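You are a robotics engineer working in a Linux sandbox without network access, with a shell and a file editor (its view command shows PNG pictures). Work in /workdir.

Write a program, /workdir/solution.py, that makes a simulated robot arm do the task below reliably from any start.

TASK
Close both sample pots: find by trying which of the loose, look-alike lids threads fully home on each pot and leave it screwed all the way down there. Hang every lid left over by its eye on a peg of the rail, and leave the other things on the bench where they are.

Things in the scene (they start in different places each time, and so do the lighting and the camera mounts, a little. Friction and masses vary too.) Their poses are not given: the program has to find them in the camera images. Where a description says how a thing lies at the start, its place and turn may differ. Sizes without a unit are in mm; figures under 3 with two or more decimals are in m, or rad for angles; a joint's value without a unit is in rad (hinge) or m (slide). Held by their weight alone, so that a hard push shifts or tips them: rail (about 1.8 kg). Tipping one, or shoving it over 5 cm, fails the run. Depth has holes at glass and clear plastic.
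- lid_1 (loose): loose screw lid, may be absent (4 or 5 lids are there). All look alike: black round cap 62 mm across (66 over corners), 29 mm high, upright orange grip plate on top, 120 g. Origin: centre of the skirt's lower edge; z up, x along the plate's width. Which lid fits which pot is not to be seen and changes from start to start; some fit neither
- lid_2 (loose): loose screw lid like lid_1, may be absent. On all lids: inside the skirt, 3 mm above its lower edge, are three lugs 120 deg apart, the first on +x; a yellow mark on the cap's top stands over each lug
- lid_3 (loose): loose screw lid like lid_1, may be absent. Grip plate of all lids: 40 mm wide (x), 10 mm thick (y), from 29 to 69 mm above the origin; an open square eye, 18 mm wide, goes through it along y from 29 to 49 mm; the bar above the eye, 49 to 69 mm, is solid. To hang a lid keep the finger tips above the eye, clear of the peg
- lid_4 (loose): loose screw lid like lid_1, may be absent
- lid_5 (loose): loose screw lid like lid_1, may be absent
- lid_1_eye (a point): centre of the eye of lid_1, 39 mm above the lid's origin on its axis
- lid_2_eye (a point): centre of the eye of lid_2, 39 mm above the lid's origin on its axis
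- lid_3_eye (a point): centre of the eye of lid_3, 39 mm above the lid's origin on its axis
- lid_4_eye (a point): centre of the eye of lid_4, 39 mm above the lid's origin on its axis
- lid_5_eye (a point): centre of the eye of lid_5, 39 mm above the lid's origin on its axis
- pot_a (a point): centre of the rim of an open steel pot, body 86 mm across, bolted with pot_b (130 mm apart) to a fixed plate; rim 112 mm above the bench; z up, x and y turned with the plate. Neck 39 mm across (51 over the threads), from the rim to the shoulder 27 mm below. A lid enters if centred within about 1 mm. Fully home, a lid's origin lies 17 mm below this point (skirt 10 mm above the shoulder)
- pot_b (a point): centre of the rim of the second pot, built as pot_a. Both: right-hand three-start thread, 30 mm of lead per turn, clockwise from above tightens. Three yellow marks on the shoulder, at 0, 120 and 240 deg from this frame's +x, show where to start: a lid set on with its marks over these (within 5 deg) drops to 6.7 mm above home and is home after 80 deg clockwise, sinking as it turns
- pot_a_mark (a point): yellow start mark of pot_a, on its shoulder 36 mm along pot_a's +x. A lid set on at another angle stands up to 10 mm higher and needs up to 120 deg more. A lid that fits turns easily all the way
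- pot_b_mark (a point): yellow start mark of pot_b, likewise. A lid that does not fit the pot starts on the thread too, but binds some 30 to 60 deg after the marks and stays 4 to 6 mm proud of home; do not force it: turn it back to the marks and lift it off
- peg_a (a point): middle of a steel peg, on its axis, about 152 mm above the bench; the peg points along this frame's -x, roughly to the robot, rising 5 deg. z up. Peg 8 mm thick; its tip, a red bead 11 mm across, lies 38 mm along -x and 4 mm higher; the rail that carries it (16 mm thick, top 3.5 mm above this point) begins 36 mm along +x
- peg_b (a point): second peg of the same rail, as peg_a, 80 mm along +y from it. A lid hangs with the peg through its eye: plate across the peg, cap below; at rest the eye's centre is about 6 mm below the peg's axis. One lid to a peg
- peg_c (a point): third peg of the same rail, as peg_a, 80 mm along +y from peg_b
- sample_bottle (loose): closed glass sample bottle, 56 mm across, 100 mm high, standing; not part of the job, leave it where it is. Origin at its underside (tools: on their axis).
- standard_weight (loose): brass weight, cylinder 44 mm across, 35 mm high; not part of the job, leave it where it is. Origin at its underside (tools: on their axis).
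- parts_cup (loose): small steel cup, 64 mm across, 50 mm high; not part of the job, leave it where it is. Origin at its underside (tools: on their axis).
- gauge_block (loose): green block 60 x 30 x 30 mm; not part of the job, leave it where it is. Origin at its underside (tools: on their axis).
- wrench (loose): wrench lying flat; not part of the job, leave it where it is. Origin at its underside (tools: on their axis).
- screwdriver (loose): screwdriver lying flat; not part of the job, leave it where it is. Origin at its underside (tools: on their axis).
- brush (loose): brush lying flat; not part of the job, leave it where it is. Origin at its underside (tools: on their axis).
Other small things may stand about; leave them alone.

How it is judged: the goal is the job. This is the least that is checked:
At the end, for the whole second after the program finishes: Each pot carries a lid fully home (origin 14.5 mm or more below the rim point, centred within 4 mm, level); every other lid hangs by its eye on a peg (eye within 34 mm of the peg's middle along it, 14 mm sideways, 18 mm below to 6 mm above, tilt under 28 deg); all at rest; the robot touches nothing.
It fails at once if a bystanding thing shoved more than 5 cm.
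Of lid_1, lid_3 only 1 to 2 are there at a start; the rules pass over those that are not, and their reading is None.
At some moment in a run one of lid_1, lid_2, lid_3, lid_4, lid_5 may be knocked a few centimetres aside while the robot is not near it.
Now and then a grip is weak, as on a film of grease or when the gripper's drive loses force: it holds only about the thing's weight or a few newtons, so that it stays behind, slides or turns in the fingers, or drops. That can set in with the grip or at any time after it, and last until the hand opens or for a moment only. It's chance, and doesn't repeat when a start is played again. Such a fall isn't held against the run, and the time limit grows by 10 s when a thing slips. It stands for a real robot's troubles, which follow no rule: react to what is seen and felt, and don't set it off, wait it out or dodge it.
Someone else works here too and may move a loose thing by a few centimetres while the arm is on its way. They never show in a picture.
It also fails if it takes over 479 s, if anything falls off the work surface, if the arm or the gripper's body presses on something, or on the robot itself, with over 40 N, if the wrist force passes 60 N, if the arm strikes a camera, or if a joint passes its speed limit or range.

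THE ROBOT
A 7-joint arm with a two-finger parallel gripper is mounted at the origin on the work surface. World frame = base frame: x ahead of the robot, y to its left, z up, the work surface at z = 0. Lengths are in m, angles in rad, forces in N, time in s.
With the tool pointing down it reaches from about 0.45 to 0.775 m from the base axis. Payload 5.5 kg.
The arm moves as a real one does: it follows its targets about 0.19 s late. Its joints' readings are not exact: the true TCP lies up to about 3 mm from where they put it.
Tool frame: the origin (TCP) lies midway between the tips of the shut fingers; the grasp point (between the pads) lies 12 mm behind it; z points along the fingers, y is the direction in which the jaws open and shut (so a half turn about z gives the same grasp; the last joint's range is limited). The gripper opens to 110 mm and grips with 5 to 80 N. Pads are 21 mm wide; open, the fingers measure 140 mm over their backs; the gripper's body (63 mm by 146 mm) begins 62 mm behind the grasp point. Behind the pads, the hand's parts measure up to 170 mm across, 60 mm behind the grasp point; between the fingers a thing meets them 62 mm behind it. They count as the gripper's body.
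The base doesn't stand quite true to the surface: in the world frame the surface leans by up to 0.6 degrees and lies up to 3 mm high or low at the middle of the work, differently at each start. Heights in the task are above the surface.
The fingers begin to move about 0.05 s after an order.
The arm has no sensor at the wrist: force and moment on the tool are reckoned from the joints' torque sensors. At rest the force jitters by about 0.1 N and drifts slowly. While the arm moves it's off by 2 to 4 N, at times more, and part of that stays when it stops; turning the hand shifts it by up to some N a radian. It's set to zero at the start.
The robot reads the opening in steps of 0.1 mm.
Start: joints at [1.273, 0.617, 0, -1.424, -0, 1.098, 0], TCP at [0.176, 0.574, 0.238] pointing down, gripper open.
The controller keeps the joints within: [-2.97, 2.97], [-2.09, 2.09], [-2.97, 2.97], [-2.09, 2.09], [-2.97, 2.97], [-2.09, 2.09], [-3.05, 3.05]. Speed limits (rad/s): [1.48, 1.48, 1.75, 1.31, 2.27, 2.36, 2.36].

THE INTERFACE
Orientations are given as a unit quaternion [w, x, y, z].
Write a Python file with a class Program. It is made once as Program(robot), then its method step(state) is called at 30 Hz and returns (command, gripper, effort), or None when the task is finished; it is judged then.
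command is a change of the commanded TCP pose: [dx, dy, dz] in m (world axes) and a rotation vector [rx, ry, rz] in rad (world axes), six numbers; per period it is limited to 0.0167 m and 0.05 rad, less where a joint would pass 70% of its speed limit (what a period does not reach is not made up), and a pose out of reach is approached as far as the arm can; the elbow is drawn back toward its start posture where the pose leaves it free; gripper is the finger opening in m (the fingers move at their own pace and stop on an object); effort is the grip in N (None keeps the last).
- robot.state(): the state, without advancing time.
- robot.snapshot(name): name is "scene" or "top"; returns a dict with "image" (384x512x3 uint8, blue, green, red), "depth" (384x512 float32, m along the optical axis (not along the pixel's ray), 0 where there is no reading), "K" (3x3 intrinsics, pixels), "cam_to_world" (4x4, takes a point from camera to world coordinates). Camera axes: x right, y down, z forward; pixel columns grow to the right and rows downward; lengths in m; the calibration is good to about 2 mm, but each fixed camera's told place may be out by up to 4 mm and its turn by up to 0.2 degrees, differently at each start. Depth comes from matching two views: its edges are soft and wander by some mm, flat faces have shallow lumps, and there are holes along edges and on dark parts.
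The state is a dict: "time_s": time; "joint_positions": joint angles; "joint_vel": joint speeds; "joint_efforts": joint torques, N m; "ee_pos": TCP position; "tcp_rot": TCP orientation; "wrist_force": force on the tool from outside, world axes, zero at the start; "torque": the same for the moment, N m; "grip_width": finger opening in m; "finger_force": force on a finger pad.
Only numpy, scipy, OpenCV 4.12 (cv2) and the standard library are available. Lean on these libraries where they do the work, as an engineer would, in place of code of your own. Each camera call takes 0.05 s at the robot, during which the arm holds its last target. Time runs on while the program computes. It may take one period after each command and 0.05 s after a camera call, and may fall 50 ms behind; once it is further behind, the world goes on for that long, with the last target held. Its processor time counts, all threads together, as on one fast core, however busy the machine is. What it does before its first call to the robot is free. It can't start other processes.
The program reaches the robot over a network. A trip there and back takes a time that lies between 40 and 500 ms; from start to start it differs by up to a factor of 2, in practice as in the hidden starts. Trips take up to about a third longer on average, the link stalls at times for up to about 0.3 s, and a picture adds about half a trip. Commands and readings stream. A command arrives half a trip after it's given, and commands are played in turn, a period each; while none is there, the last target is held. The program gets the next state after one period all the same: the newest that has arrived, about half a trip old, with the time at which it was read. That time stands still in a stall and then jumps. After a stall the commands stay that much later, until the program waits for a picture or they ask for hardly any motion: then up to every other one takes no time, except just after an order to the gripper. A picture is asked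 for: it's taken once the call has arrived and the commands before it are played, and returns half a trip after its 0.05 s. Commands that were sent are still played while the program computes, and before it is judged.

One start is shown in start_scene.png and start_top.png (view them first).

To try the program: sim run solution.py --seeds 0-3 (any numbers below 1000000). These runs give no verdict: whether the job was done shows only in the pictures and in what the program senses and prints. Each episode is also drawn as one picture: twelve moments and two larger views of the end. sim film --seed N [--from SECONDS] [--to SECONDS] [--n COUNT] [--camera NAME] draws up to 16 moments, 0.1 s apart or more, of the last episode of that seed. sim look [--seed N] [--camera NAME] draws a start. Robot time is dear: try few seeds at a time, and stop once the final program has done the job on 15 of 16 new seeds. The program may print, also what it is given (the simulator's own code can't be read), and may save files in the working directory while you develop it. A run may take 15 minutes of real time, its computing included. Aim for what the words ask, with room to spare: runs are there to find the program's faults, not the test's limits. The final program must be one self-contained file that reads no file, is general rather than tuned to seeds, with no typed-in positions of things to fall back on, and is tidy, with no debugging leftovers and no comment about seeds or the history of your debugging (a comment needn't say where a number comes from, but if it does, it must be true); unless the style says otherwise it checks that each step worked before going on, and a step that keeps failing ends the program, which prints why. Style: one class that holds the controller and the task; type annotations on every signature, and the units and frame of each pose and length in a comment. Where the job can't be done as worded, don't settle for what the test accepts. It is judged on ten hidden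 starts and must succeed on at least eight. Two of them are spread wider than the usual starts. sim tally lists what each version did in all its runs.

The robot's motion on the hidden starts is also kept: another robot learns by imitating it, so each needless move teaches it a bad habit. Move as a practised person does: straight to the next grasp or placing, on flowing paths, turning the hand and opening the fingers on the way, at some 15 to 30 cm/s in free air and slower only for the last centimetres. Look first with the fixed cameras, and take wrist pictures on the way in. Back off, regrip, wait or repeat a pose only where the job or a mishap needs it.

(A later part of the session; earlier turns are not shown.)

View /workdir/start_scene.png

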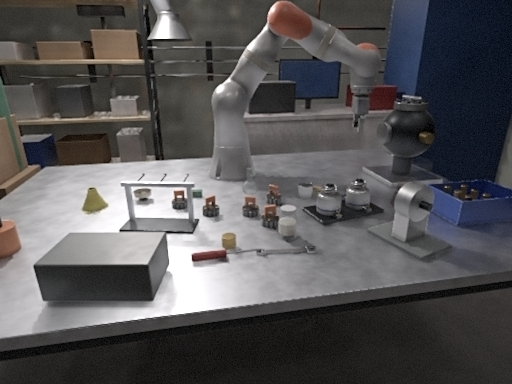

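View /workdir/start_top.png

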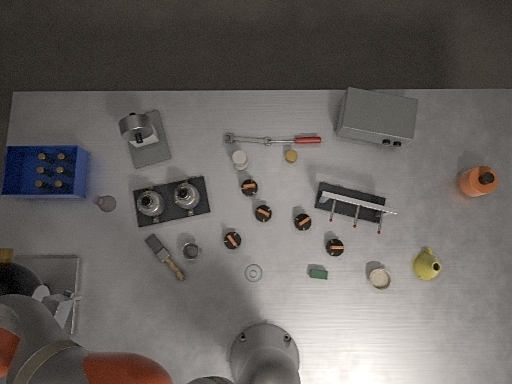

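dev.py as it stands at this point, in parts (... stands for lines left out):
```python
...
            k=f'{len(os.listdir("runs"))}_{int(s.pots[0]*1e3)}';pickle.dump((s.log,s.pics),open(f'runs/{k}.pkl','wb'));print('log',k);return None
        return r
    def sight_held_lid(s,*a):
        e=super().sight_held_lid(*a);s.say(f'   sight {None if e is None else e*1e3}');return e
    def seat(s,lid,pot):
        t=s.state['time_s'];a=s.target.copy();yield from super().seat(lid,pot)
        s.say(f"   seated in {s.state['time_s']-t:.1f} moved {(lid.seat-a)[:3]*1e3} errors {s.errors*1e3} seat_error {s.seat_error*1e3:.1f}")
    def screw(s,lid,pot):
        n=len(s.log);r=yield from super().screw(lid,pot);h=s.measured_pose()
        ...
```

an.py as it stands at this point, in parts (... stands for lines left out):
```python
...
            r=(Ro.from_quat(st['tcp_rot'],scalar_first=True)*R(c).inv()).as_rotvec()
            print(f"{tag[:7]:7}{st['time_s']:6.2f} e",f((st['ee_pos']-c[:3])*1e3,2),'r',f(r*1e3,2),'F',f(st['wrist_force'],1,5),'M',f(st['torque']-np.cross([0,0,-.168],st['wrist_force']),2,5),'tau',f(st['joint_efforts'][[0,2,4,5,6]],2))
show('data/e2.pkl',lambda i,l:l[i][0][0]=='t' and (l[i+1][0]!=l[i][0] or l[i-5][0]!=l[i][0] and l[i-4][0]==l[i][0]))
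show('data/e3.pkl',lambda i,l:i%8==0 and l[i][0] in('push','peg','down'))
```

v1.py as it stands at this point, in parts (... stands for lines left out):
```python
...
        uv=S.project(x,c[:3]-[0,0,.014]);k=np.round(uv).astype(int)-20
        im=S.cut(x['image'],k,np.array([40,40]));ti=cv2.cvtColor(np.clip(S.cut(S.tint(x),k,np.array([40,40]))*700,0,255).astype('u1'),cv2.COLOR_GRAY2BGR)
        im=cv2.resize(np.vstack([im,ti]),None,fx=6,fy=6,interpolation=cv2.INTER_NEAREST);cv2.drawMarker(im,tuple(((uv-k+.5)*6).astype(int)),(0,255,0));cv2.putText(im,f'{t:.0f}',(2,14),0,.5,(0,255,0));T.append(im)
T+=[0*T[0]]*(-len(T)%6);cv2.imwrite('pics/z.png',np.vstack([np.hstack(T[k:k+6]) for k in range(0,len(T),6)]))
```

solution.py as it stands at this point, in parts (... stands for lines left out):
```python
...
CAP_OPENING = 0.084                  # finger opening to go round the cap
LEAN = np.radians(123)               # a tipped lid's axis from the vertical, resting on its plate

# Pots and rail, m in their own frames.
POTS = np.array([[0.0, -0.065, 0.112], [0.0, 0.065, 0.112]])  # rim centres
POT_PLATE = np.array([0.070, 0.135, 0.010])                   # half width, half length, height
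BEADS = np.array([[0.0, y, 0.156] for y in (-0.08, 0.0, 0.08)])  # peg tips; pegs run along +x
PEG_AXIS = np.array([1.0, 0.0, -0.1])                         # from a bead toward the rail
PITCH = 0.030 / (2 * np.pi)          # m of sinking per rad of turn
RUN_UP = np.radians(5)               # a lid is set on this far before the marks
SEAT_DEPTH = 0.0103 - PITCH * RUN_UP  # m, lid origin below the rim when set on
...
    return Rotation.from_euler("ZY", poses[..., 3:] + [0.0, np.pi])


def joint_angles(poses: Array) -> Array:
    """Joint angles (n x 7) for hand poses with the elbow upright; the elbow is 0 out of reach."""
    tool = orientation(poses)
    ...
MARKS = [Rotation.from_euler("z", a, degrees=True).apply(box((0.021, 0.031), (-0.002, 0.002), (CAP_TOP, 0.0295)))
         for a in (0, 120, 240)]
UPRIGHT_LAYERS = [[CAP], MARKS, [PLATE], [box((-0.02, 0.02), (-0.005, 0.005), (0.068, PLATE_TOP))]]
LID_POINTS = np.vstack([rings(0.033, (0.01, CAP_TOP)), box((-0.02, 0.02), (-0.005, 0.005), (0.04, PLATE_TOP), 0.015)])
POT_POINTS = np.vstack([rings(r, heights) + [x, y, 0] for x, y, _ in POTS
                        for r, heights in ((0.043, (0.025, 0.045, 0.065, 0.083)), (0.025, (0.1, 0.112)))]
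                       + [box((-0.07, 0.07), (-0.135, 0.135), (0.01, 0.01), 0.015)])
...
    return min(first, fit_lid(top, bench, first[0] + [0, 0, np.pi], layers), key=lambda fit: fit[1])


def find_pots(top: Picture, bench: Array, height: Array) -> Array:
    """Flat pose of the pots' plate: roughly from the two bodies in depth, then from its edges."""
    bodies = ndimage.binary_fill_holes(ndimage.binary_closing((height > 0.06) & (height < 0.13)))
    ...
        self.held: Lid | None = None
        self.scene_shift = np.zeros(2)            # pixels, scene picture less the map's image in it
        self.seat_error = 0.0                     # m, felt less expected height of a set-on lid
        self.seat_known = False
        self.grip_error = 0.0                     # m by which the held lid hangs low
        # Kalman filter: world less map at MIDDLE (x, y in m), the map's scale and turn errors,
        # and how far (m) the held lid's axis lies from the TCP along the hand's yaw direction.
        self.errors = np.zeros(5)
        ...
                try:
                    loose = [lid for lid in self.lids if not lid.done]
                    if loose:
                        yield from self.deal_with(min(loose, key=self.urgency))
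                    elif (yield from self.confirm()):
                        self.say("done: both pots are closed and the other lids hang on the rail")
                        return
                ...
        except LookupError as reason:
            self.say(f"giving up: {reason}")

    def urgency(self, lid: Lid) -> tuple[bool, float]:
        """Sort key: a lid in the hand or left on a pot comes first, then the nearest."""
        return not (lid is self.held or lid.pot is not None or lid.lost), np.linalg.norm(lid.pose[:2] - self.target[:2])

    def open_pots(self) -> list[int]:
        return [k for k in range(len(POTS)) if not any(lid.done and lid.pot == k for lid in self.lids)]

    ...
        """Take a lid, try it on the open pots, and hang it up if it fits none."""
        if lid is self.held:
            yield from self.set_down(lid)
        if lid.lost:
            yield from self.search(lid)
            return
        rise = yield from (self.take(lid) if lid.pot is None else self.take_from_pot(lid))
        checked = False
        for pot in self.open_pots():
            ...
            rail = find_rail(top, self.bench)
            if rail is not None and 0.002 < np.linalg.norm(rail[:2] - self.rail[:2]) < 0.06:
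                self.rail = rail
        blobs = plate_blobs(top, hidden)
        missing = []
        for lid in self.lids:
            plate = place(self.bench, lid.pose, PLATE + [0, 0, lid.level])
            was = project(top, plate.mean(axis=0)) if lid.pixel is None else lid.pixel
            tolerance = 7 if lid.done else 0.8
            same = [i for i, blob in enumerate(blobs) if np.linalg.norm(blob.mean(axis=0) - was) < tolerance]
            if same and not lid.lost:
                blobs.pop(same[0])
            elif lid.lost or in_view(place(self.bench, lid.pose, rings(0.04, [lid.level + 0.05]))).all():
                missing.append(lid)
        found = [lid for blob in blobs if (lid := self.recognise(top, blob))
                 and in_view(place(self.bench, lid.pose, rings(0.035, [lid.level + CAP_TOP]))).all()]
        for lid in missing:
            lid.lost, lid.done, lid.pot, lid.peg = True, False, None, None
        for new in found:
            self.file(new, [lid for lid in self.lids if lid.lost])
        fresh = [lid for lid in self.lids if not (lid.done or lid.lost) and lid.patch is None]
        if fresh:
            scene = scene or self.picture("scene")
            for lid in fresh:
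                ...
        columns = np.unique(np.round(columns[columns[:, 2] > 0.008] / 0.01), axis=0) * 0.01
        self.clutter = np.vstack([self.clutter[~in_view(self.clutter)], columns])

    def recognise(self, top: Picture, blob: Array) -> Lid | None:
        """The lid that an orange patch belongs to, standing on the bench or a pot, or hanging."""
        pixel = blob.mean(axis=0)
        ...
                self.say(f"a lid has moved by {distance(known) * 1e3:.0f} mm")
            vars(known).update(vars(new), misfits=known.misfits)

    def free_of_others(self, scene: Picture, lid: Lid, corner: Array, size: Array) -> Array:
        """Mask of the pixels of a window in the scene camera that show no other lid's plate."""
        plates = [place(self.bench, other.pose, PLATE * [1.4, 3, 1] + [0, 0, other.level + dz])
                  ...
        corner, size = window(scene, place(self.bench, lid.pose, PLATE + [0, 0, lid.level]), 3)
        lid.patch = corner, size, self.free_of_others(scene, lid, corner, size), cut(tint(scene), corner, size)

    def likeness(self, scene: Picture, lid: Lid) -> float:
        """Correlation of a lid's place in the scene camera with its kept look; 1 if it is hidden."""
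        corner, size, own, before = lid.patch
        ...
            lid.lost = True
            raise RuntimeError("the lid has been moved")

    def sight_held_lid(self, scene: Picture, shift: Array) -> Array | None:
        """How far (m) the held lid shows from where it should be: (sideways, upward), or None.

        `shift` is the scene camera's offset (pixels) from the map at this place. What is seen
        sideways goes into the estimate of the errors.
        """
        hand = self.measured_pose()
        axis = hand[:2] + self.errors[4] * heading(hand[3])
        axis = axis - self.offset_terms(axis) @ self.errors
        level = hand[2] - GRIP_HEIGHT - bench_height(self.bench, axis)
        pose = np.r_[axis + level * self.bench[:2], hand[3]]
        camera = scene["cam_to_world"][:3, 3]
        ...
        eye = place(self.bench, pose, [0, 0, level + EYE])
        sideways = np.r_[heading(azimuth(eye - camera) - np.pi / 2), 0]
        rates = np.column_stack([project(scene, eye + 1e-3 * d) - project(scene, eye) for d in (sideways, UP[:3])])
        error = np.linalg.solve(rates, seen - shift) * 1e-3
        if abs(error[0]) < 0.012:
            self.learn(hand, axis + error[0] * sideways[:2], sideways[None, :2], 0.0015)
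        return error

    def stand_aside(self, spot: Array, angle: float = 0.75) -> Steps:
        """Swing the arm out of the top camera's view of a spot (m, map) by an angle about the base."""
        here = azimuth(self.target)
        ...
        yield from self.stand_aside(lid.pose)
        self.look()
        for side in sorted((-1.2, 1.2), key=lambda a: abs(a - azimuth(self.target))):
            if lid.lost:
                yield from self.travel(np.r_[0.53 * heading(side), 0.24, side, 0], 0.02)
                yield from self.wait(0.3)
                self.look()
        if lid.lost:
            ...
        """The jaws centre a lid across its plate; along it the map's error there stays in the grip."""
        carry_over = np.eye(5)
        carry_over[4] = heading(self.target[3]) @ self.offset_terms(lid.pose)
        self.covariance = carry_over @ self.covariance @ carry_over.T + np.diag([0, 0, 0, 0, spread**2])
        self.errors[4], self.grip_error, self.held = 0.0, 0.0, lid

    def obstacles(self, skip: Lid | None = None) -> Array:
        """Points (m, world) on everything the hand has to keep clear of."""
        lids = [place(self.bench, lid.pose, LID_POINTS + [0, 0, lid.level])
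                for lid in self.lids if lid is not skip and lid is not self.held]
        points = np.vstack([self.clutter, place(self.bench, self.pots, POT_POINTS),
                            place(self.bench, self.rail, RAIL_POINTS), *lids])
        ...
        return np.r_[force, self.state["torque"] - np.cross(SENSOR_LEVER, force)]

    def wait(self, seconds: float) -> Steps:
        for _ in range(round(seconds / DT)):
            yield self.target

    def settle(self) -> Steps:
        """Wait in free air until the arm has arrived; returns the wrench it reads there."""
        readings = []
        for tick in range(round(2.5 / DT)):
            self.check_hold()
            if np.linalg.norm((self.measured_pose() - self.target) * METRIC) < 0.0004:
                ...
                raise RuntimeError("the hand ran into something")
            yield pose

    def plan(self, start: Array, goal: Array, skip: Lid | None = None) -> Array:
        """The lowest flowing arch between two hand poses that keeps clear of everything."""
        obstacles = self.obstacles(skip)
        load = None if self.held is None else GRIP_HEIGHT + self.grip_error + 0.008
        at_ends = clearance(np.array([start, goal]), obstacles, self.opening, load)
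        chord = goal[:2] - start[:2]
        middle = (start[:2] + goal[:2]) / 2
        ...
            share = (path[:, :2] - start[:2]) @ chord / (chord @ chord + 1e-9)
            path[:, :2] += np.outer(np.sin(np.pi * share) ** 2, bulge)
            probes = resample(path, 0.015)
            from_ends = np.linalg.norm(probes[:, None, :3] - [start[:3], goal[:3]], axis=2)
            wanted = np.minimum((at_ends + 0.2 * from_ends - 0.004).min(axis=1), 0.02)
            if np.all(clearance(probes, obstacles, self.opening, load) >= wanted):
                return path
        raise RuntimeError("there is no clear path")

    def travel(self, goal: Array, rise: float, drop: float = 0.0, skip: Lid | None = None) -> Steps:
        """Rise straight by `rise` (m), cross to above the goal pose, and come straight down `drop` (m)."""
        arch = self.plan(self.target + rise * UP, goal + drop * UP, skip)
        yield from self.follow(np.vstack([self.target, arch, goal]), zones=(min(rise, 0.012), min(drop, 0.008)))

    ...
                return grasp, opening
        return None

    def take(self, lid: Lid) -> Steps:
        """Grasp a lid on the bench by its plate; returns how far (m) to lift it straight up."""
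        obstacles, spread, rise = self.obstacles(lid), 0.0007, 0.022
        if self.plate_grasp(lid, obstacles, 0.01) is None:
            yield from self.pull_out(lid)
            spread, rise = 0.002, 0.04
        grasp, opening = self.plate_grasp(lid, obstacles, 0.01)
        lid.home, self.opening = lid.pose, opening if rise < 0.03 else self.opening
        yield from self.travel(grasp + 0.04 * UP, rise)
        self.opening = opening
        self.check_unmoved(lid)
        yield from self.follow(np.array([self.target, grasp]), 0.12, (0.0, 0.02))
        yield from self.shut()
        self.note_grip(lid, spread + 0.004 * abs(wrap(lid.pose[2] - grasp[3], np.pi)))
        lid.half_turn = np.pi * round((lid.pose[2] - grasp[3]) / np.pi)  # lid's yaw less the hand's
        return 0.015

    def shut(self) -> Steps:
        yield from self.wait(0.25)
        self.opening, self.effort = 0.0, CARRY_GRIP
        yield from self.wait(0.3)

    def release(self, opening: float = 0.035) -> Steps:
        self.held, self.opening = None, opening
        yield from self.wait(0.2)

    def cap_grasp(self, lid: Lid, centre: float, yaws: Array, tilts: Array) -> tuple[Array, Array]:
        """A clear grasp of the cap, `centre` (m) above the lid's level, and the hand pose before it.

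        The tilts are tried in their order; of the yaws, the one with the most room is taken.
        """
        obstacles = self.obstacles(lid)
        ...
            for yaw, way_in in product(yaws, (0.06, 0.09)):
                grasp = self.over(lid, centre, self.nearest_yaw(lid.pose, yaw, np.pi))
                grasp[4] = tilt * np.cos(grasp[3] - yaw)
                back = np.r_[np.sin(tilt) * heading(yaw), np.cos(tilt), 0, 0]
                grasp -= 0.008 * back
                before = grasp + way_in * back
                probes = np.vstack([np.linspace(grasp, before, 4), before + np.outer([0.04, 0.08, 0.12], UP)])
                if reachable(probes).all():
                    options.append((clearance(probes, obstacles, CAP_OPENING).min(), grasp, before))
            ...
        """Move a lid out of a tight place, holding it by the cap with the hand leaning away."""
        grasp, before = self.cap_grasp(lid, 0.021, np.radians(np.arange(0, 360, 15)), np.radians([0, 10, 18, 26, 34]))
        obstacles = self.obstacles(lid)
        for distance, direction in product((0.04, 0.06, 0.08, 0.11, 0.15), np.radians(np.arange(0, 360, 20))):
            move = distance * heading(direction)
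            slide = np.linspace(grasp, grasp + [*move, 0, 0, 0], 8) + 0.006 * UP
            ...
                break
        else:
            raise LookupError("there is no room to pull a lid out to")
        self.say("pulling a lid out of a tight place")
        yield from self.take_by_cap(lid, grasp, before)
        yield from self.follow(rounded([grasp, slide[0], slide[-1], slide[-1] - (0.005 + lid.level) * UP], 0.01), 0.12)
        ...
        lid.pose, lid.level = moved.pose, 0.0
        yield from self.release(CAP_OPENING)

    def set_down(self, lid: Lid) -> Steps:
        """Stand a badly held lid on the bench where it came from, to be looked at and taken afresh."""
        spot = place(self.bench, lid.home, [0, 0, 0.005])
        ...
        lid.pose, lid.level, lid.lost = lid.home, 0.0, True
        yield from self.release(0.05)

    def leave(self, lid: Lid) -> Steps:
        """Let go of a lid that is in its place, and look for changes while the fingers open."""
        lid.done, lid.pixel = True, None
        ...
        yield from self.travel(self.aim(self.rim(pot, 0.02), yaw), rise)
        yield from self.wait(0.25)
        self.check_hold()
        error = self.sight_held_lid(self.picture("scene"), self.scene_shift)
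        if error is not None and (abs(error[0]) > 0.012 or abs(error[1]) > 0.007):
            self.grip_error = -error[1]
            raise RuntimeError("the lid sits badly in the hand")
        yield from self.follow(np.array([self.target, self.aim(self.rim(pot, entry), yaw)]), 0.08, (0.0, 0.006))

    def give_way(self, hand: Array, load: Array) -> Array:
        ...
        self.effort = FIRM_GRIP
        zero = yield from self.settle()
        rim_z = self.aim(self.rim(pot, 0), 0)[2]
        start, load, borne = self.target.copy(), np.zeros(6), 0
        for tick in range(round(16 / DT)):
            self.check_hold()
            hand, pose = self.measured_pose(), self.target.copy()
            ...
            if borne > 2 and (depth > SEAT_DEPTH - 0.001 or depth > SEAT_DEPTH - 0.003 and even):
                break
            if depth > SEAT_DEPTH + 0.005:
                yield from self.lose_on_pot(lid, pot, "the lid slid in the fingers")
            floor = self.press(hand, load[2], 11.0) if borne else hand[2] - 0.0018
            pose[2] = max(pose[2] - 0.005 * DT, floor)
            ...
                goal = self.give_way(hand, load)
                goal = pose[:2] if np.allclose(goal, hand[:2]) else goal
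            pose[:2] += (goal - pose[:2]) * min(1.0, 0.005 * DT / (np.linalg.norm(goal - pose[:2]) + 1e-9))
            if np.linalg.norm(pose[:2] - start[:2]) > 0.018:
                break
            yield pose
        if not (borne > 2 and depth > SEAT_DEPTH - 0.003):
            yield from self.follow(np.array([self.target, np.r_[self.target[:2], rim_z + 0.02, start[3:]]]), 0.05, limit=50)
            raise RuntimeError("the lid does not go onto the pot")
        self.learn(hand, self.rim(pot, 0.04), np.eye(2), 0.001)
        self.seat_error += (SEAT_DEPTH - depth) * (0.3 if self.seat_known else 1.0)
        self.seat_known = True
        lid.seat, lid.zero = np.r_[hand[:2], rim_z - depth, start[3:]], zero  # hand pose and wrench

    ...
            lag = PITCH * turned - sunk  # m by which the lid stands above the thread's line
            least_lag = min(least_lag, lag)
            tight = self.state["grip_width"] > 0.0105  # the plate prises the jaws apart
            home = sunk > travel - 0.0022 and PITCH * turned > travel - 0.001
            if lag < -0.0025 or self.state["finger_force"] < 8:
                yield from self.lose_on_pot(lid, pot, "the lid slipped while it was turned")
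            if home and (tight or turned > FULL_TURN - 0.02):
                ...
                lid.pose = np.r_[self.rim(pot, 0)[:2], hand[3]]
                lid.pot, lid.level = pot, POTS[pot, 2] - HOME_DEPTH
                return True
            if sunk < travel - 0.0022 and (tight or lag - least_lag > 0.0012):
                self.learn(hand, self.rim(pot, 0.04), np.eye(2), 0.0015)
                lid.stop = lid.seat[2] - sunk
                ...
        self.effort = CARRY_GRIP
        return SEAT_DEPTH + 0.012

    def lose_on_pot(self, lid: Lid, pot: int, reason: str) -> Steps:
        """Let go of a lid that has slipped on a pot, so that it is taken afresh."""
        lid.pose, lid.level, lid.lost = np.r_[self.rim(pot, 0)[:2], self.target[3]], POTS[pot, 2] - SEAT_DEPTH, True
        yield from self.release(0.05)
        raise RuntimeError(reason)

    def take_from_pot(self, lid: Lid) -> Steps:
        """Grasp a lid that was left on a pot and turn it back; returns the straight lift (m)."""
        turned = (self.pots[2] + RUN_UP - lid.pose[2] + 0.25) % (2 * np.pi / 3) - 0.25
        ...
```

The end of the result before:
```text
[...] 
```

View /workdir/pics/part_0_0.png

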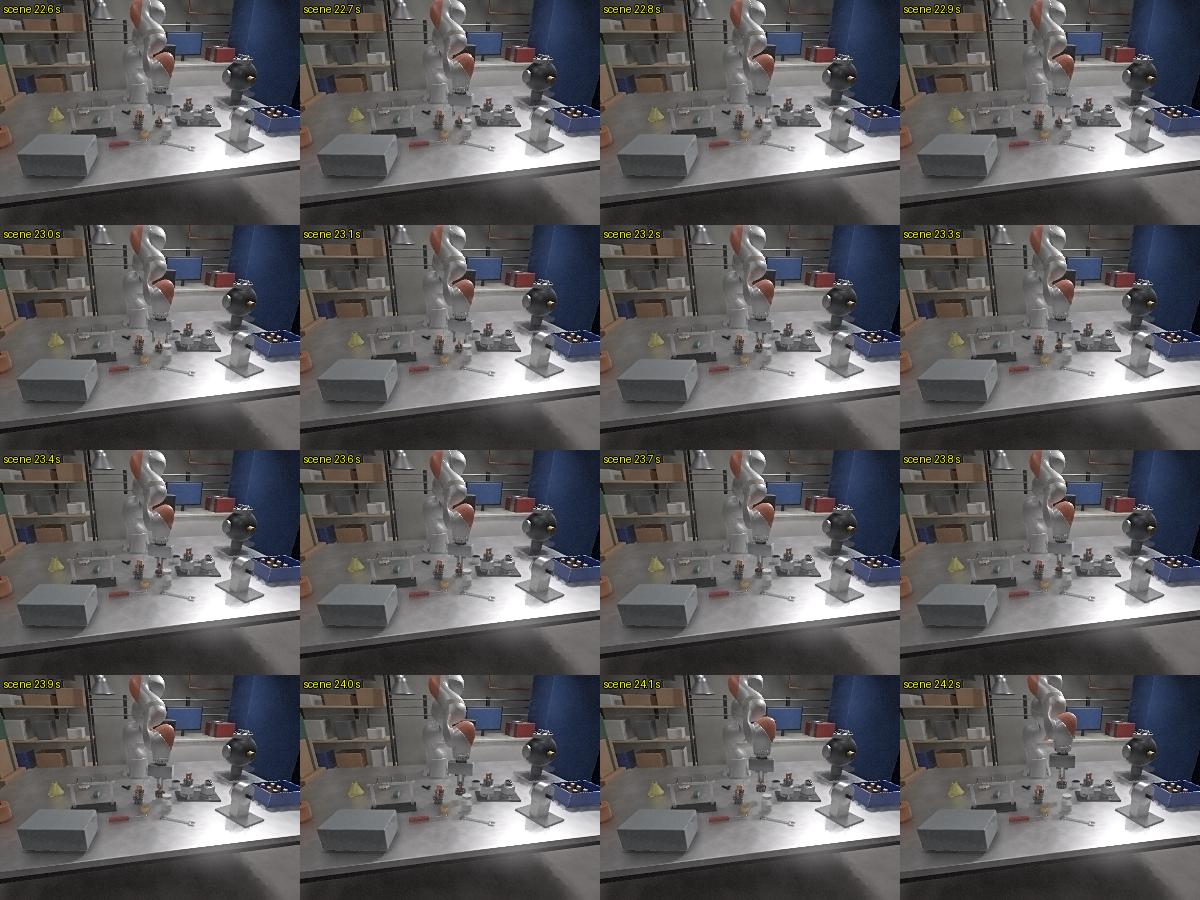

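```bash
cd /workdir; python3 - <<'E'
s=open('solution.py').read()
def rep(a,b):
    global s
    assert s.count(a)==1,(s.count(a),a)
    s=s.replace(a,b)
def between(a,b,new):
    global s
    i=s.index(a);j=s.index(b,i) if b else len(s);s=s[:i]+new+s[j:]

rep('''LID_POINTS = ''','''TIPPING = Rotation.from_euler("zy", [np.pi / 2, LEAN])  # plate toward +x, flat side down
TIPPED_LAYERS = [[TIPPING.apply(part - [0, 0, CAP_TOP / 2]) + [0, 0, TIPPED_CENTRE] for part in parts]
                 for parts in ([CAP], PLATE_PARTS, [CAP[CAP[:, 2] == 0]])]
LID_POINTS = ''')
rep('''POT_POINTS = ''','''TIPPED_POINTS = TIPPING.apply(LID_POINTS - [0, 0, CAP_TOP / 2]) + [0, 0, TIPPED_CENTRE]
POT_POINTS = ''')
rep('''
# Pots and rail,''','''TIPPED_CENTRE = 0.034                # height of a tipped lid's cap centre, its flat pose's origin

# Pots and rail,''')
rep('''PITCH = 0.030''','''HUNG = 0.032                         # m past the bead at which a lid is left
HUNG_LEVEL = BEADS[0, 2] - 0.009 - EYE  # m, a hanging lid's origin above the bench
PITCH = 0.030''')
rep('''def find_pots(''','''def tipped_lid(top: Picture, bench: Array, blob: Array) -> tuple[Array, float, Array]:
    """Best fit (see fit_lid) of a lid lying on its side with this plate."""
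    plate = locate(top, bench, blob.mean(axis=0), 0.012)
    guesses = [np.r_[plate - 0.035 * heading(yaw), yaw] for yaw in np.arange(8) * np.pi / 4]
    fits = [fit_lid(top, bench, guess, TIPPED_LAYERS) for guess in guesses]
    return min(fits, key=lambda fit: fit[1] + (not dark_cap(fit[2][1], fit[2][2])))


def dark_cap(cap: Array, plate: Array) -> bool:
    """Whether these two colours (blue, green, red) are those of a lid's cap and plate."""
    return bool(cap[2] < 0.7 * plate[2] and plate[2] > 1.25 * plate[0])


def find_pots(''')
rep('''        self.seat_known = False
''','''        self.seat_known = False
        self.sight_bias = 0.0                     # m by which a well held lid shows high at the pots
''')
rep('''                        yield from self.deal_with(min(loose, key=self.urgency))
''','''                        yield from self.deal_with(min(loose, key=self.urgency))
''')
between("    def urgency(","    def open_pots(",'''    def urgency(self, lid: Lid) -> tuple[bool, bool, float]:
        """Sort key: a lid in trouble comes first, then the nearest, and lids that are hemmed in last."""
        if lid is self.held or lid.pot is not None or lid.lost:
            return False, False, 0.0
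        hemmed_in = not lid.tipped and self.plate_grasp(lid, self.obstacles(lid), 0.01) is None
        return True, hemmed_in, float(np.linalg.norm(lid.pose[:2] - self.target[:2]))

''')
rep('''        if lid.lost:
            yield from self.search(lid)
            return
''','''        elif lid.tipped and not lid.lost:
            yield from self.stand_up(lid)
        if lid.lost:
            yield from self.search(lid)
            return
''')
between("        blobs = plate_blobs(top, hidden)\n","        if fresh:",'''        blobs = plate_blobs(top, hidden)
        unseen = []
        for lid in self.lids:
            plate = place(self.bench, lid.pose, [0, 0, lid.level + 0.06])
            was = project(top, plate) if lid.pixel is None else lid.pixel
            tolerance = 7 if lid.done else 0.8
            same = [i for i, blob in enumerate(blobs) if np.linalg.norm(blob.mean(axis=0) - was) < tolerance]
            if same and not lid.lost:
                blobs.pop(same[0])
            elif not lid.done or lid.peg is not None and not self.peg_is_laden(top, height, lid.peg):
                unseen.append(lid)
                if in_view(place(self.bench, lid.pose, rings(0.04, [lid.level + 0.05]))).all():
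                    lid.lost, lid.done, lid.pot, lid.peg = True, False, None, None
        for blob in blobs:
            new = self.recognise(top, height, blob)
            if new is not None and in_view(place(self.bench, new.pose, rings(0.035, [new.level + CAP_TOP]))).all():
                self.enter(new, unseen)
        fresh = [lid for lid in self.lids if not (lid.done or lid.lost or lid.tipped) and lid.patch is None]
''')
between("    def recognise(","    def free_of_others(",'''    def peg_is_laden(self, top: Picture, height: Array, peg: int) -> bool:
        """Whether the heights (m) in the top picture show a cap hanging under a peg."""
        beside = box((0.015, 0.05), (0.012, 0.024), (0, 0), 0.004)
        points = np.vstack([beside, beside * [1, -1, 1]]) + [0, BEADS[peg, 1], HUNG_LEVEL + CAP_TOP]
        return bool(np.mean(sample(height, project(top, place(self.bench, self.rail, points)), 0) > 0.1) > 0.3)

    def recognise(self, top: Picture, height: Array, blob: Array) -> Lid | None:
        """The lid that an orange patch belongs to: standing, tipped over, on a pot or on a peg."""
        pixel = blob.mean(axis=0)
        spot = locate(top, self.bench, pixel, 0.06)
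        if spot[0] < 0.15 or not 0.33 < np.linalg.norm(spot) < 0.86:
            return None
        # pose: flat pose; level: m of its origin above the bench; pot, peg: what it is on;
        # pixel, patch: its looks in the top and scene cameras; misfits: the pots it failed on.
        lid = Lid(pose=None, level=0.0, pot=None, peg=None, pixel=pixel, patch=None, misfits=set(),
                  tipped=False, lost=False, done=False)
        raised = locate(top, self.bench, pixel, 0.165)
        for peg in range(len(BEADS)):
            if (np.all(np.abs(own_frame(self.rail, raised) - [HUNG, BEADS[peg, 1]]) < [0.04, 0.015])
                    and self.peg_is_laden(top, height, peg)):
                taken = any(other.peg == peg for other in self.lids)
                self.note_hung(lid, peg)
                return None if taken else lid
        for pot in self.open_pots():
            if np.linalg.norm(own_frame(self.pots, raised) - POTS[pot, :2]) < 0.015:
                lid.level, lid.pot = POTS[pot, 2] - SEAT_DEPTH, pot
        if lid.pot is None and (np.all(np.abs(own_frame(self.pots, spot)) < POT_PLATE[:2])
                                or np.all(np.abs(own_frame(self.rail, spot) - RAIL_FOOT[0]) < RAIL_FOOT[1])):
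            lid.level = POT_PLATE[2]
        lid.pose, unexplained, colours = upright_lid(top, self.bench, blob, lid.level)
        upright = dark_cap(colours[1], colours[-1])
        if lid.pot is None and self.lids and any(other.lost for other in self.lids) and (unexplained > 0.42 or not upright):
            pose, rival, colours = tipped_lid(top, self.bench, blob)
            if dark_cap(colours[1], colours[2]) and (rival < unexplained or not upright):
                lid.pose, lid.tipped = pose, True
        return lid if upright or lid.tipped else None

    def enter(self, new: Lid, unseen: list[Lid]) -> None:
        """Enter a sighting: as the nearest known lid not seen in its place, or else as a new one."""
        def distance(lid: Lid) -> float:
            return float(np.linalg.norm(lid.pose[:2] - new.pose[:2]))

        known = min([lid for lid in unseen if lid.lost or distance(lid) < 0.12], key=distance, default=None)
        if known is None:
            self.lids.append(new)
            return
        if distance(known) > 0.004:
            self.say(f"a lid is {distance(known) * 1e3:.0f} mm from where it was" + ", tipped over" * new.tipped)
        unseen[:] = [lid for lid in unseen if lid is not known]
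        vars(known).update(vars(new), misfits=known.misfits)

''')
rep("lid.pot is None and self.lids and any(","lid.pot is None and any(")
rep('''PEG_AXIS = ''','''RAIL_FOOT = np.array([[0.098, 0.0], [0.05, 0.124]])           # centre and half sizes of its foot
PEG_AXIS = ''')
between("    def likeness(","    def sight_held_lid(",'''    def check_unmoved(self, lid: Lid) -> bool:
        """Just before a grasp, make sure the lid is still there; False if the scene camera cannot tell."""
        if lid.patch is None:
            return False
        corner, size, own, before = lid.patch
        scene = self.picture("scene")
        own = own & self.free_of_others(scene, lid, corner, size)
        if np.sum(before[own] > 0.12) < 10:
            return False
        if not np.corrcoef(before[own], cut(tint(scene), corner, size)[own])[0, 1] > 0.88:
            lid.lost = True
            raise RuntimeError("the lid has been moved")
        return True

''')
between("    def sight_held_lid(","        hand = self.measured_pose()",'''    def sight_held_lid(self, scene: Picture, shift: Array) -> tuple[Array, float, float] | None:
        """Where the scene camera sees the held lid, less where it should be, or None if it does not.

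        `shift` is that camera's offset (pixels) from the map at this place. Returns the sideways
        direction (x, y) of its view, and the differences (m) that way and upward.
        """
''')
between("        error = np.linalg.solve(rates","    def stand_aside(",'''        return sideways[:2], *(np.linalg.solve(rates, seen - shift) * 1e-3)

''')
rep('''        axis = hand[:2] + self.errors[4] * heading(hand[3])
        axis = axis - self.offset_terms(axis) @ self.errors
''','''        axis = hand[:2] - self.aim_terms(hand, hand[3]) @ self.errors
''')
rep("np.diag([0, 0, 0, 0, spread**2])","np.diag([0.0005, 0.0005, 0, 0, spread]) ** 2")
rep("place(self.bench, lid.pose, LID_POINTS + [0, 0, lid.level])\n                for lid in self.lids if lid is not skip and lid is not self.held]",
    "place(self.bench, lid.pose, (TIPPED_POINTS if lid.tipped else LID_POINTS) + [0, 0, lid.level])\n                for lid in self.lids if lid is not skip and lid is not self.held]")
rep("at_ends = clearance(np.array([start, goal]), obstacles, self.opening, load)",
"""at_ends = [clearance(end + np.outer(np.linspace(0, 0.12, 7), UP), obstacles, self.opening, load).min()
                   for end in (start, goal)]  # near its ends the path may be as tight as they are""")
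rep("np.linalg.norm(probes[:, None, :3] - [start[:3], goal[:3]], axis=2)","np.linalg.norm(probes[:, None, :2] - [start[:2], goal[:2]], axis=2)")
rep("(at_ends + 0.2 * from_ends - 0.004)","(at_ends + 0.25 * from_ends - 0.004)")
rep("def plan(self, start: Array, goal: Array, skip: Lid | None = None)","def plan(self, start: Array, goal: Array)")
rep("        obstacles = self.obstacles(skip)\n        load","        obstacles = self.obstacles()\n        load")
rep("drop: float = 0.0, skip: Lid | None = None)","drop: float = 0.0)")
rep("goal + drop * UP, skip)","goal + drop * UP)")
between("    def take(self","    def shut(",'''    def take(self, lid: Lid) -> Steps:
        """Grasp a lid on the bench by its plate; returns how far (m) to lift it straight up."""
        obstacles = self.obstacles(lid)
        hemmed_in = self.plate_grasp(lid, obstacles, 0.01) is None
        if hemmed_in:
            yield from self.pull_out(lid)
        grasp, opening = self.plate_grasp(lid, obstacles, 0.01)
        if hemmed_in:
            yield from self.travel(grasp, 0.03, 0.025)
        else:
            self.opening = min(opening, 0.04) if self.target[2] < 0.2 else opening
            yield from self.travel(grasp + 0.04 * UP, 0.022, opening=opening)
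            if not self.check_unmoved(lid):
                yield from self.feel_past_top(lid, grasp)
            yield from self.follow(np.array([self.target, grasp]), 0.12, (0.0, 0.015))
        yield from self.shut()
        self.note_grip(lid, 0.002 if hemmed_in else 0.0007 + 0.004 * abs(wrap(lid.pose[2] - grasp[3], np.pi)))
        lid.half_turn = np.pi * round((lid.pose[2] - grasp[3]) / np.pi)  # lid's yaw less the hand's
        return 0.015

    def feel_past_top(self, lid: Lid, grasp: Array) -> Steps:
        """Lower the finger tips gently past the top of a plate that may have been moved unseen."""
        top = grasp + (PLATE_TOP - GRIP_HEIGHT) * UP
        yield from self.follow(np.array([self.target, top + 0.003 * UP]), 0.12)
        if not (yield from self.creep(top - 0.004 * UP, 0.0025, 8.0)):
            yield from self.follow(np.array([self.target, top + 0.02 * UP]), 0.12, limit=60)
            lid.lost = True
            raise RuntimeError("a finger landed on the lid")

''')
rep("self.opening = min(opening, 0.04) if self.target[2] < 0.2 else opening\n            yield from self.travel(grasp + 0.04 * UP, 0.022, opening=opening)","self.opening = opening\n            yield from self.travel(grasp + 0.04 * UP, 0.022)")
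between("        for distance, direction in product((0.04","        self.say(\"pulling",'''        for spare, distance, direction in product((0.018, 0.011), (0.04, 0.06, 0.08, 0.11, 0.15, 0.2),
                                                  np.radians(np.arange(0, 360, 20))):
            move = distance * heading(direction)
            slide = np.linspace(grasp, grasp + [*move, 0, 0, 0], 8) + 0.006 * UP
            room = clearance(slide, obstacles, CAP_OPENING, 0.014)
            moved = Lid(pose=lid.pose + [*move, 0], level=0.0)
            if (room[-1] > spare - 0.003 and room.min() > min(0.008, room[0] - 0.001) and reachable(slide).all()
                    and self.plate_grasp(moved, obstacles, spare)):
                break
        else:
            raise LookupError("there is no room to pull a lid out to")
''')
between("    def set_down(","    def leave(",'''    def free_place(self, poses: Array, load: float) -> Array:
        """Of these hand poses for putting the held lid down, the nearest with room to withdraw."""
        obstacles = self.obstacles()
        poses = poses[reachable(poses)]
        for pose in poses[np.argsort(np.linalg.norm((poses - self.target) * METRIC, axis=1))]:
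            probes = np.array([pose, backed(pose, 0.08), pose + 0.06 * UP, backed(pose, 0.08) + 0.08 * UP])
            upright = pose * [1, 1, 0, 1, 0] + GRIP_HEIGHT * UP
            if (reachable(probes).all() and clearance(probes, obstacles, CAP_OPENING, load).min() > 0.02
                    and clearance(upright[None], obstacles, CAP_OPENING, GRIP_HEIGHT)[0] > 0.035):
                return pose
        raise LookupError("there is no room to put a lid down")

    def places(self, height: float, yaws: Sequence[float], tilt: float) -> Array:
        """Hand poses over the work area, the TCP `height` (m) up, with yaws from the line to the base."""
        poses = np.array([[*(reach * heading(angle)), height, angle + yaw, tilt] for reach, angle, yaw
                          in product(np.arange(0.49, 0.7, 0.04), np.arange(-0.6, 0.61, 0.08), yaws)])
        poses[:, 2] += bench_height(self.bench, poses)
        return poses

    def set_down(self, lid: Lid) -> Steps:
        """Let go of a badly held lid, on its pot or on a free spot, to be looked at and taken afresh."""
        height = GRIP_HEIGHT + max(self.grip_error, 0) + 0.005
        self.effort = CARRY_GRIP
        if not any(np.linalg.norm((self.aim(self.rim(pot, -0.012), 0) - self.target)[:3]) < 0.013 for pot in self.open_pots()):
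            yaw = self.target[3] - azimuth(self.target)
            yield from self.travel(self.free_place(self.places(height, [yaw, yaw - np.sign(yaw)], 0), height), 0.0, 0.03)
            yield from self.wait(0.25)
        yield from self.abandon(lid, 0.05)

    def stand_up(self, lid: Lid) -> Steps:
        """Take a tipped lid by its cap and swing the hand over, so that the lid drops upright.

        Where the hand cannot lean far enough toward the plate, the lid is first laid down anew.
        """
        self.attempts += 1
        grasp, before = self.cap_grasp(lid, TIPPED_CENTRE, lid.pose[2:], np.radians([45, 36, 20, 0, -20]))
        self.say("standing a tipped lid up")
        yield from self.take_by_cap(lid, grasp, before)
        toward_plate = np.sign(np.cos(grasp[3] - lid.pose[2]))
        yaws = np.radians([-120, -90, -60, 60, 90, 120])
        if toward_plate * grasp[4] > 0.6:
            goal = self.free_place(self.places(0.028, yaws, -toward_plate * np.radians(62)), 0.03)
        else:
            goal = self.free_place(self.places(TIPPED_CENTRE - 0.003, yaws, toward_plate * np.radians(45)), 0.03)
            goal[4] = grasp[4]
        yield from self.travel(goal, 0.05, 0.05)
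        yield from self.wait(0.3)
        yield from self.abandon(lid, CAP_OPENING)
        yield from self.follow(np.array([goal, backed(goal, 0.08)]), 0.15)

    def abandon(self, lid: Lid, opening: float) -> Steps:
        """Open the fingers (m) on a lid that will have to be looked for."""
        lid.pose, lid.lost = np.r_[self.target[:2], self.target[3]], True
        lid.level = max(0.0, self.target[2] - GRIP_HEIGHT - 0.005)
        yield from self.release(opening)

''')
rep('''        self.attempts += 1
''','')
rep('''        elif lid.tipped and not lid.lost:
            yield from self.stand_up(lid)
''','''        elif lid.tipped and not lid.lost:
            yield from self.stand_up(lid)
            raise RuntimeError("a lid had tipped over")
''')
rep('''def joint_angles(''','''def backed(pose: Array, distance: float) -> Array:
    """The hand pose drawn back along the fingers by a distance (m)."""
    return pose + distance * np.r_[np.sin(pose[4]) * heading(pose[3]), np.cos(pose[4]), 0, 0]


def joint_angles(''')
rep('''                back = np.r_[np.sin(tilt) * heading(yaw), np.cos(tilt), 0, 0]
                grasp -= 0.008 * back
                before = grasp + way_in * back
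''','''                grasp = backed(grasp, -0.008)
                before = backed(grasp, way_in)
''')
between("        error = self.sight_held_lid(self.picture(\"scene\"), self.scene_shift)","        yield from self.follow(np.array([self.target, self.aim(self.rim(pot, entry)",'''        sight = self.sight_held_lid(self.picture("scene"), self.scene_shift)
        if sight is not None:
            sideways, aside, above = sight
            low = self.sight_bias - above
            if abs(low) > (0.0028 if self.seat_known else 0.008):
                self.grip_error = low
            if abs(aside) > 0.012 or not -0.004 < self.grip_error < 0.007:
                raise RuntimeError("the lid sits badly in the hand")
            hand = self.measured_pose()
            self.learn(hand, hand[:2] - self.aim_terms(hand, yaw) @ self.errors + aside * sideways, sideways[None], 0.002)
            if not self.seat_known:
                self.sight_bias = np.clip(above, -0.005, 0.005)
''')
rep("low = self.sight_bias - above","low = self.sight_bias * self.seat_known - above")
rep("start, load, borne = self.target.copy(), np.zeros(6), 0\n        for tick in range(round(16 / DT)):","start, load, borne, trail = self.target.copy(), np.zeros(6), 0, []\n        for _ in range(round(14 / DT)):")
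rep('''            if np.linalg.norm(pose[:2] - start[:2]) > 0.018:
''','''            trail.append(hand[:3])
            stuck = borne > 45 and np.linalg.norm(trail[-45] - hand[:3]) < 0.0007
            if stuck or np.linalg.norm(pose[:2] - start[:2]) > 0.018:
''')
rep('''            raise RuntimeError("the lid does not go onto the pot")''','''            if not self.seat_known and depth > SEAT_DEPTH / 2:
                self.seat_error += (SEAT_DEPTH - depth) / 2
            raise RuntimeError("the lid does not go onto the pot")''')
rep('''        self.seat_error += (SEAT_DEPTH - depth) * (0.3 if self.seat_known else 1.0)
''','''        if self.seat_known:
            self.grip_error += SEAT_DEPTH - depth
        else:
            self.seat_error += SEAT_DEPTH - depth
''')
rep("home = sunk > travel - 0.0022 and PITCH * turned > travel - 0.001","home = sunk > travel - 0.0022 and turned > RUN_UP + np.radians(88)")
rep("if sunk < travel - 0.0022 and (tight or lag - least_lag > 0.0012):","if tight or sunk < travel - 0.0022 and lag - least_lag > 0.0012:")
s=s.replace("self.lose_on_pot(lid, pot, ","self.lose_on_pot(lid, ").replace("for tick in range","for _ in range")
between("    def lose_on_pot(","    def take_from_pot(",'''    def lose_on_pot(self, lid: Lid, reason: str) -> Steps:
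        """Let go of a lid that has slipped on a pot, so that it is taken afresh."""
        yield from self.abandon(lid, 0.05)
        raise RuntimeError(reason)

''')
between("    def hang(",None,'''    def note_hung(self, lid: Lid, peg: int) -> None:
        lid.peg, lid.level, lid.done, lid.pixel = peg, HUNG_LEVEL, True, None
        lid.pose = np.r_[place(self.bench, self.rail, [HUNG, BEADS[peg, 1], 0])[:2], self.rail[2] + np.pi / 2]

    def free_peg(self, yaw: float) -> int:
        """The free peg within reach that is least in the way of the lids still on the bench."""
        free = [peg for peg in range(len(BEADS)) if not any(lid.peg == peg for lid in self.lids)]
        if not free:
            raise LookupError("no peg is free")
        loose = [lid.pose[:2] for lid in self.lids if not lid.done and lid is not self.held]

        def merit(peg: int) -> tuple[bool, float]:
            start = self.on_peg(peg, -0.052, yaw)
            return bool(reachable(start[None])[0]), min([0.15] + [np.linalg.norm(start[:2] - spot) for spot in loose])

        return max(free, key=merit)

    def hang(self, lid: Lid, rise: float) -> Steps:
        """Thread the lid's eye onto a peg, aiming by the scene camera's view of plate and beads."""
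        yaw = self.nearest_yaw(self.rail, self.rail[2] + np.pi / 2, np.pi)
        peg = self.free_peg(yaw)
        yield from self.travel(self.on_peg(peg, -0.052, yaw), rise)
        for aside, up in ((0, 0), (0, 0.004), (0, -0.004), (0.004, 0), (-0.004, 0)):  # m, further tries
            yield from self.wait(0.25)
            self.check_hold()
            scene = self.picture("scene")
            sight = self.sight_held_lid(scene, bead_shift(scene, place(self.bench, self.rail, BEADS)))
            nudge = np.r_[aside * heading(yaw), up, 0, 0]
            if sight is not None:
                sideways, aside, above = sight
                self.grip_error = np.clip(self.grip_error, -above - 0.002, -above + 0.002)
                if abs(aside) > 0.012 or not -0.005 < self.grip_error < 0.01:
                    raise RuntimeError("the lid sits badly in the hand")
                nudge[:2] -= 0.85 * aside * sideways
            lined_up, before, past, rest = (self.on_peg(peg, along, yaw) + nudge for along in (-0.04, -0.015, 0.002, HUNG))
            yield from self.follow(rounded([self.target, lined_up, before], 0.01), 0.1)
            if (yield from self.creep(past, 0.009, 3.5)):
                yield from self.follow(np.array([self.target, rest - 0.003 * UP]), 0.07)
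                yield from self.wait(0.25)
                self.note_hung(lid, peg)
                return
            self.say("the eye missed the peg")
            yield from self.follow(np.array([self.target, self.on_peg(peg, -0.052, yaw)]), 0.1)
        raise RuntimeError("the lid does not go onto the peg")
''')
rep('''    def plan(self,''','''    def creep(self, goal: Array, lead: float, resistance: float) -> Steps:
        """Feel the way to a hand pose, at most `lead` (m) ahead of the arm; False if a force (N) resists."""
        start = self.target
        length = np.linalg.norm(goal - start)
        direction, sent, zero, struck = (goal - start) / length, 0.0, self.wrench(), 0
        for _ in range(round(8 / DT)):
            self.check_hold()
            reached = (self.measured_pose() - start)[:3] @ direction[:3]
            if reached < 0:
                zero += 0.4 * (self.wrench() - zero)
            struck = struck + 1 if (zero - self.wrench())[:3] @ direction[:3] > resistance else 0
            if struck > 3:
                return False
            if reached > length:
                return True
            sent = max(sent, min(sent + 0.025 * DT, reached + lead))
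            yield start + sent * direction
        return False

    def plan(self,''')
open('solution.py','w').write(s)

s=open('dev.py').read()
s=s[:s.index("    def likeness")]+'''    def check_unmoved(s,lid):
        n=len(s.pics);r='moved'
        try: r=super().check_unmoved(lid);return r
        finally:
            if len(s.pics)>n:
                c,z,o,b=lid.patch;sc=s.pics[-1][3];o=o&s.free_of_others(sc,lid,c,z);s.say(f"   unmoved {r} {np.corrcoef(b[o],S.cut(S.tint(sc),c,z)[o])[0,1]:.2f} n {(b[o]>.12).sum()}")
'''
s=s.replace("None if e is None else e*1e3","None if e is None else np.array(e[1:])*1e3").replace('{s.seat_error*1e3:.1f}"','{s.seat_error*1e3:.1f} grip_error {s.grip_error*1e3:.1f}"')
open('dev.py','w').write(s)
E
cat > t5.py <<'E'
import pickle,cv2,numpy as np,solution as S,time
np.set_printoptions(precision=3,suppress=True,linewidth=170)
log,pics=pickle.load(open('data/e3.pkl','rb'))
class Rob:
    k=0
    def snapshot(s,n): return pics[s.k][1 if n=='top' else 2]
    def state(s): return log[0][2]
r=Rob();p=S.Program(r);p.state=log[0][2];p.adopt_measured_pose();p.survey()
r.k=-1
o=S.tipped_lid
def tl(*a):
    x=o(*a);print('tip',x[0],x[1],x[2][1:].round());return x
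S.tipped_lid=tl
o2=S.upright_lid
def ul(*a):
    x=o2(*a);print('up',x[0],x[1],x[2][[1,-1]].round().tolist());return x
S.upright_lid=ul
t=time.time();p.look();print(time.time()-t)
top=pics[-1][1];im=cv2.resize(top['image'],None,fx=8,fy=8,interpolation=cv2.INTER_CUBIC)
for l in p.lids:
    print(l.pose,l.tipped,l.lost)
    if l.tipped:
        for parts in S.TIPPED_LAYERS:
            for q in parts: cv2.polylines(im,[cv2.convexHull(((S.project(top,S.place(p.bench,l.pose,q))+.5)*8).astype('i4'))],True,(0,255,0))
cv2.imwrite('pics/z.png',im[130*8:200*8,170*8:270*8])
E
python3 t5.py
```

View /workdir/pics/z.png

```text
   0.0 s  4 lids found
up [0.617 0.148 1.187] 0.7154847280154134 [[62.0, 69.0, 86.0], [39.0, 45.0, 57.0]]
tip [0.641 0.129 2.552] 0.5566677099295109 [[78. 79. 82.]
 [51. 62. 89.]
 [30. 31. 31.]]
up [ 0.442 -0.13   5.883] 0.3068210303283476 [[25.0, 30.0, 38.0], [84.0, 100.0, 141.0]]
   0.0 s  a lid is 8 mm from where it was
up [ 0.405 -0.442  1.619] 0.31282479542256164 [[35.0, 40.0, 47.0], [82.0, 98.0, 139.0]]
   0.0 s  a lid is 467 mm from where it was
1.589841604232788
[0.551 0.095 1.641] False True
[ 0.405 -0.442  1.619] False False
[ 0.457  0.121 -2.612] False True
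[ 0.442 -0.13   5.883] False False
```

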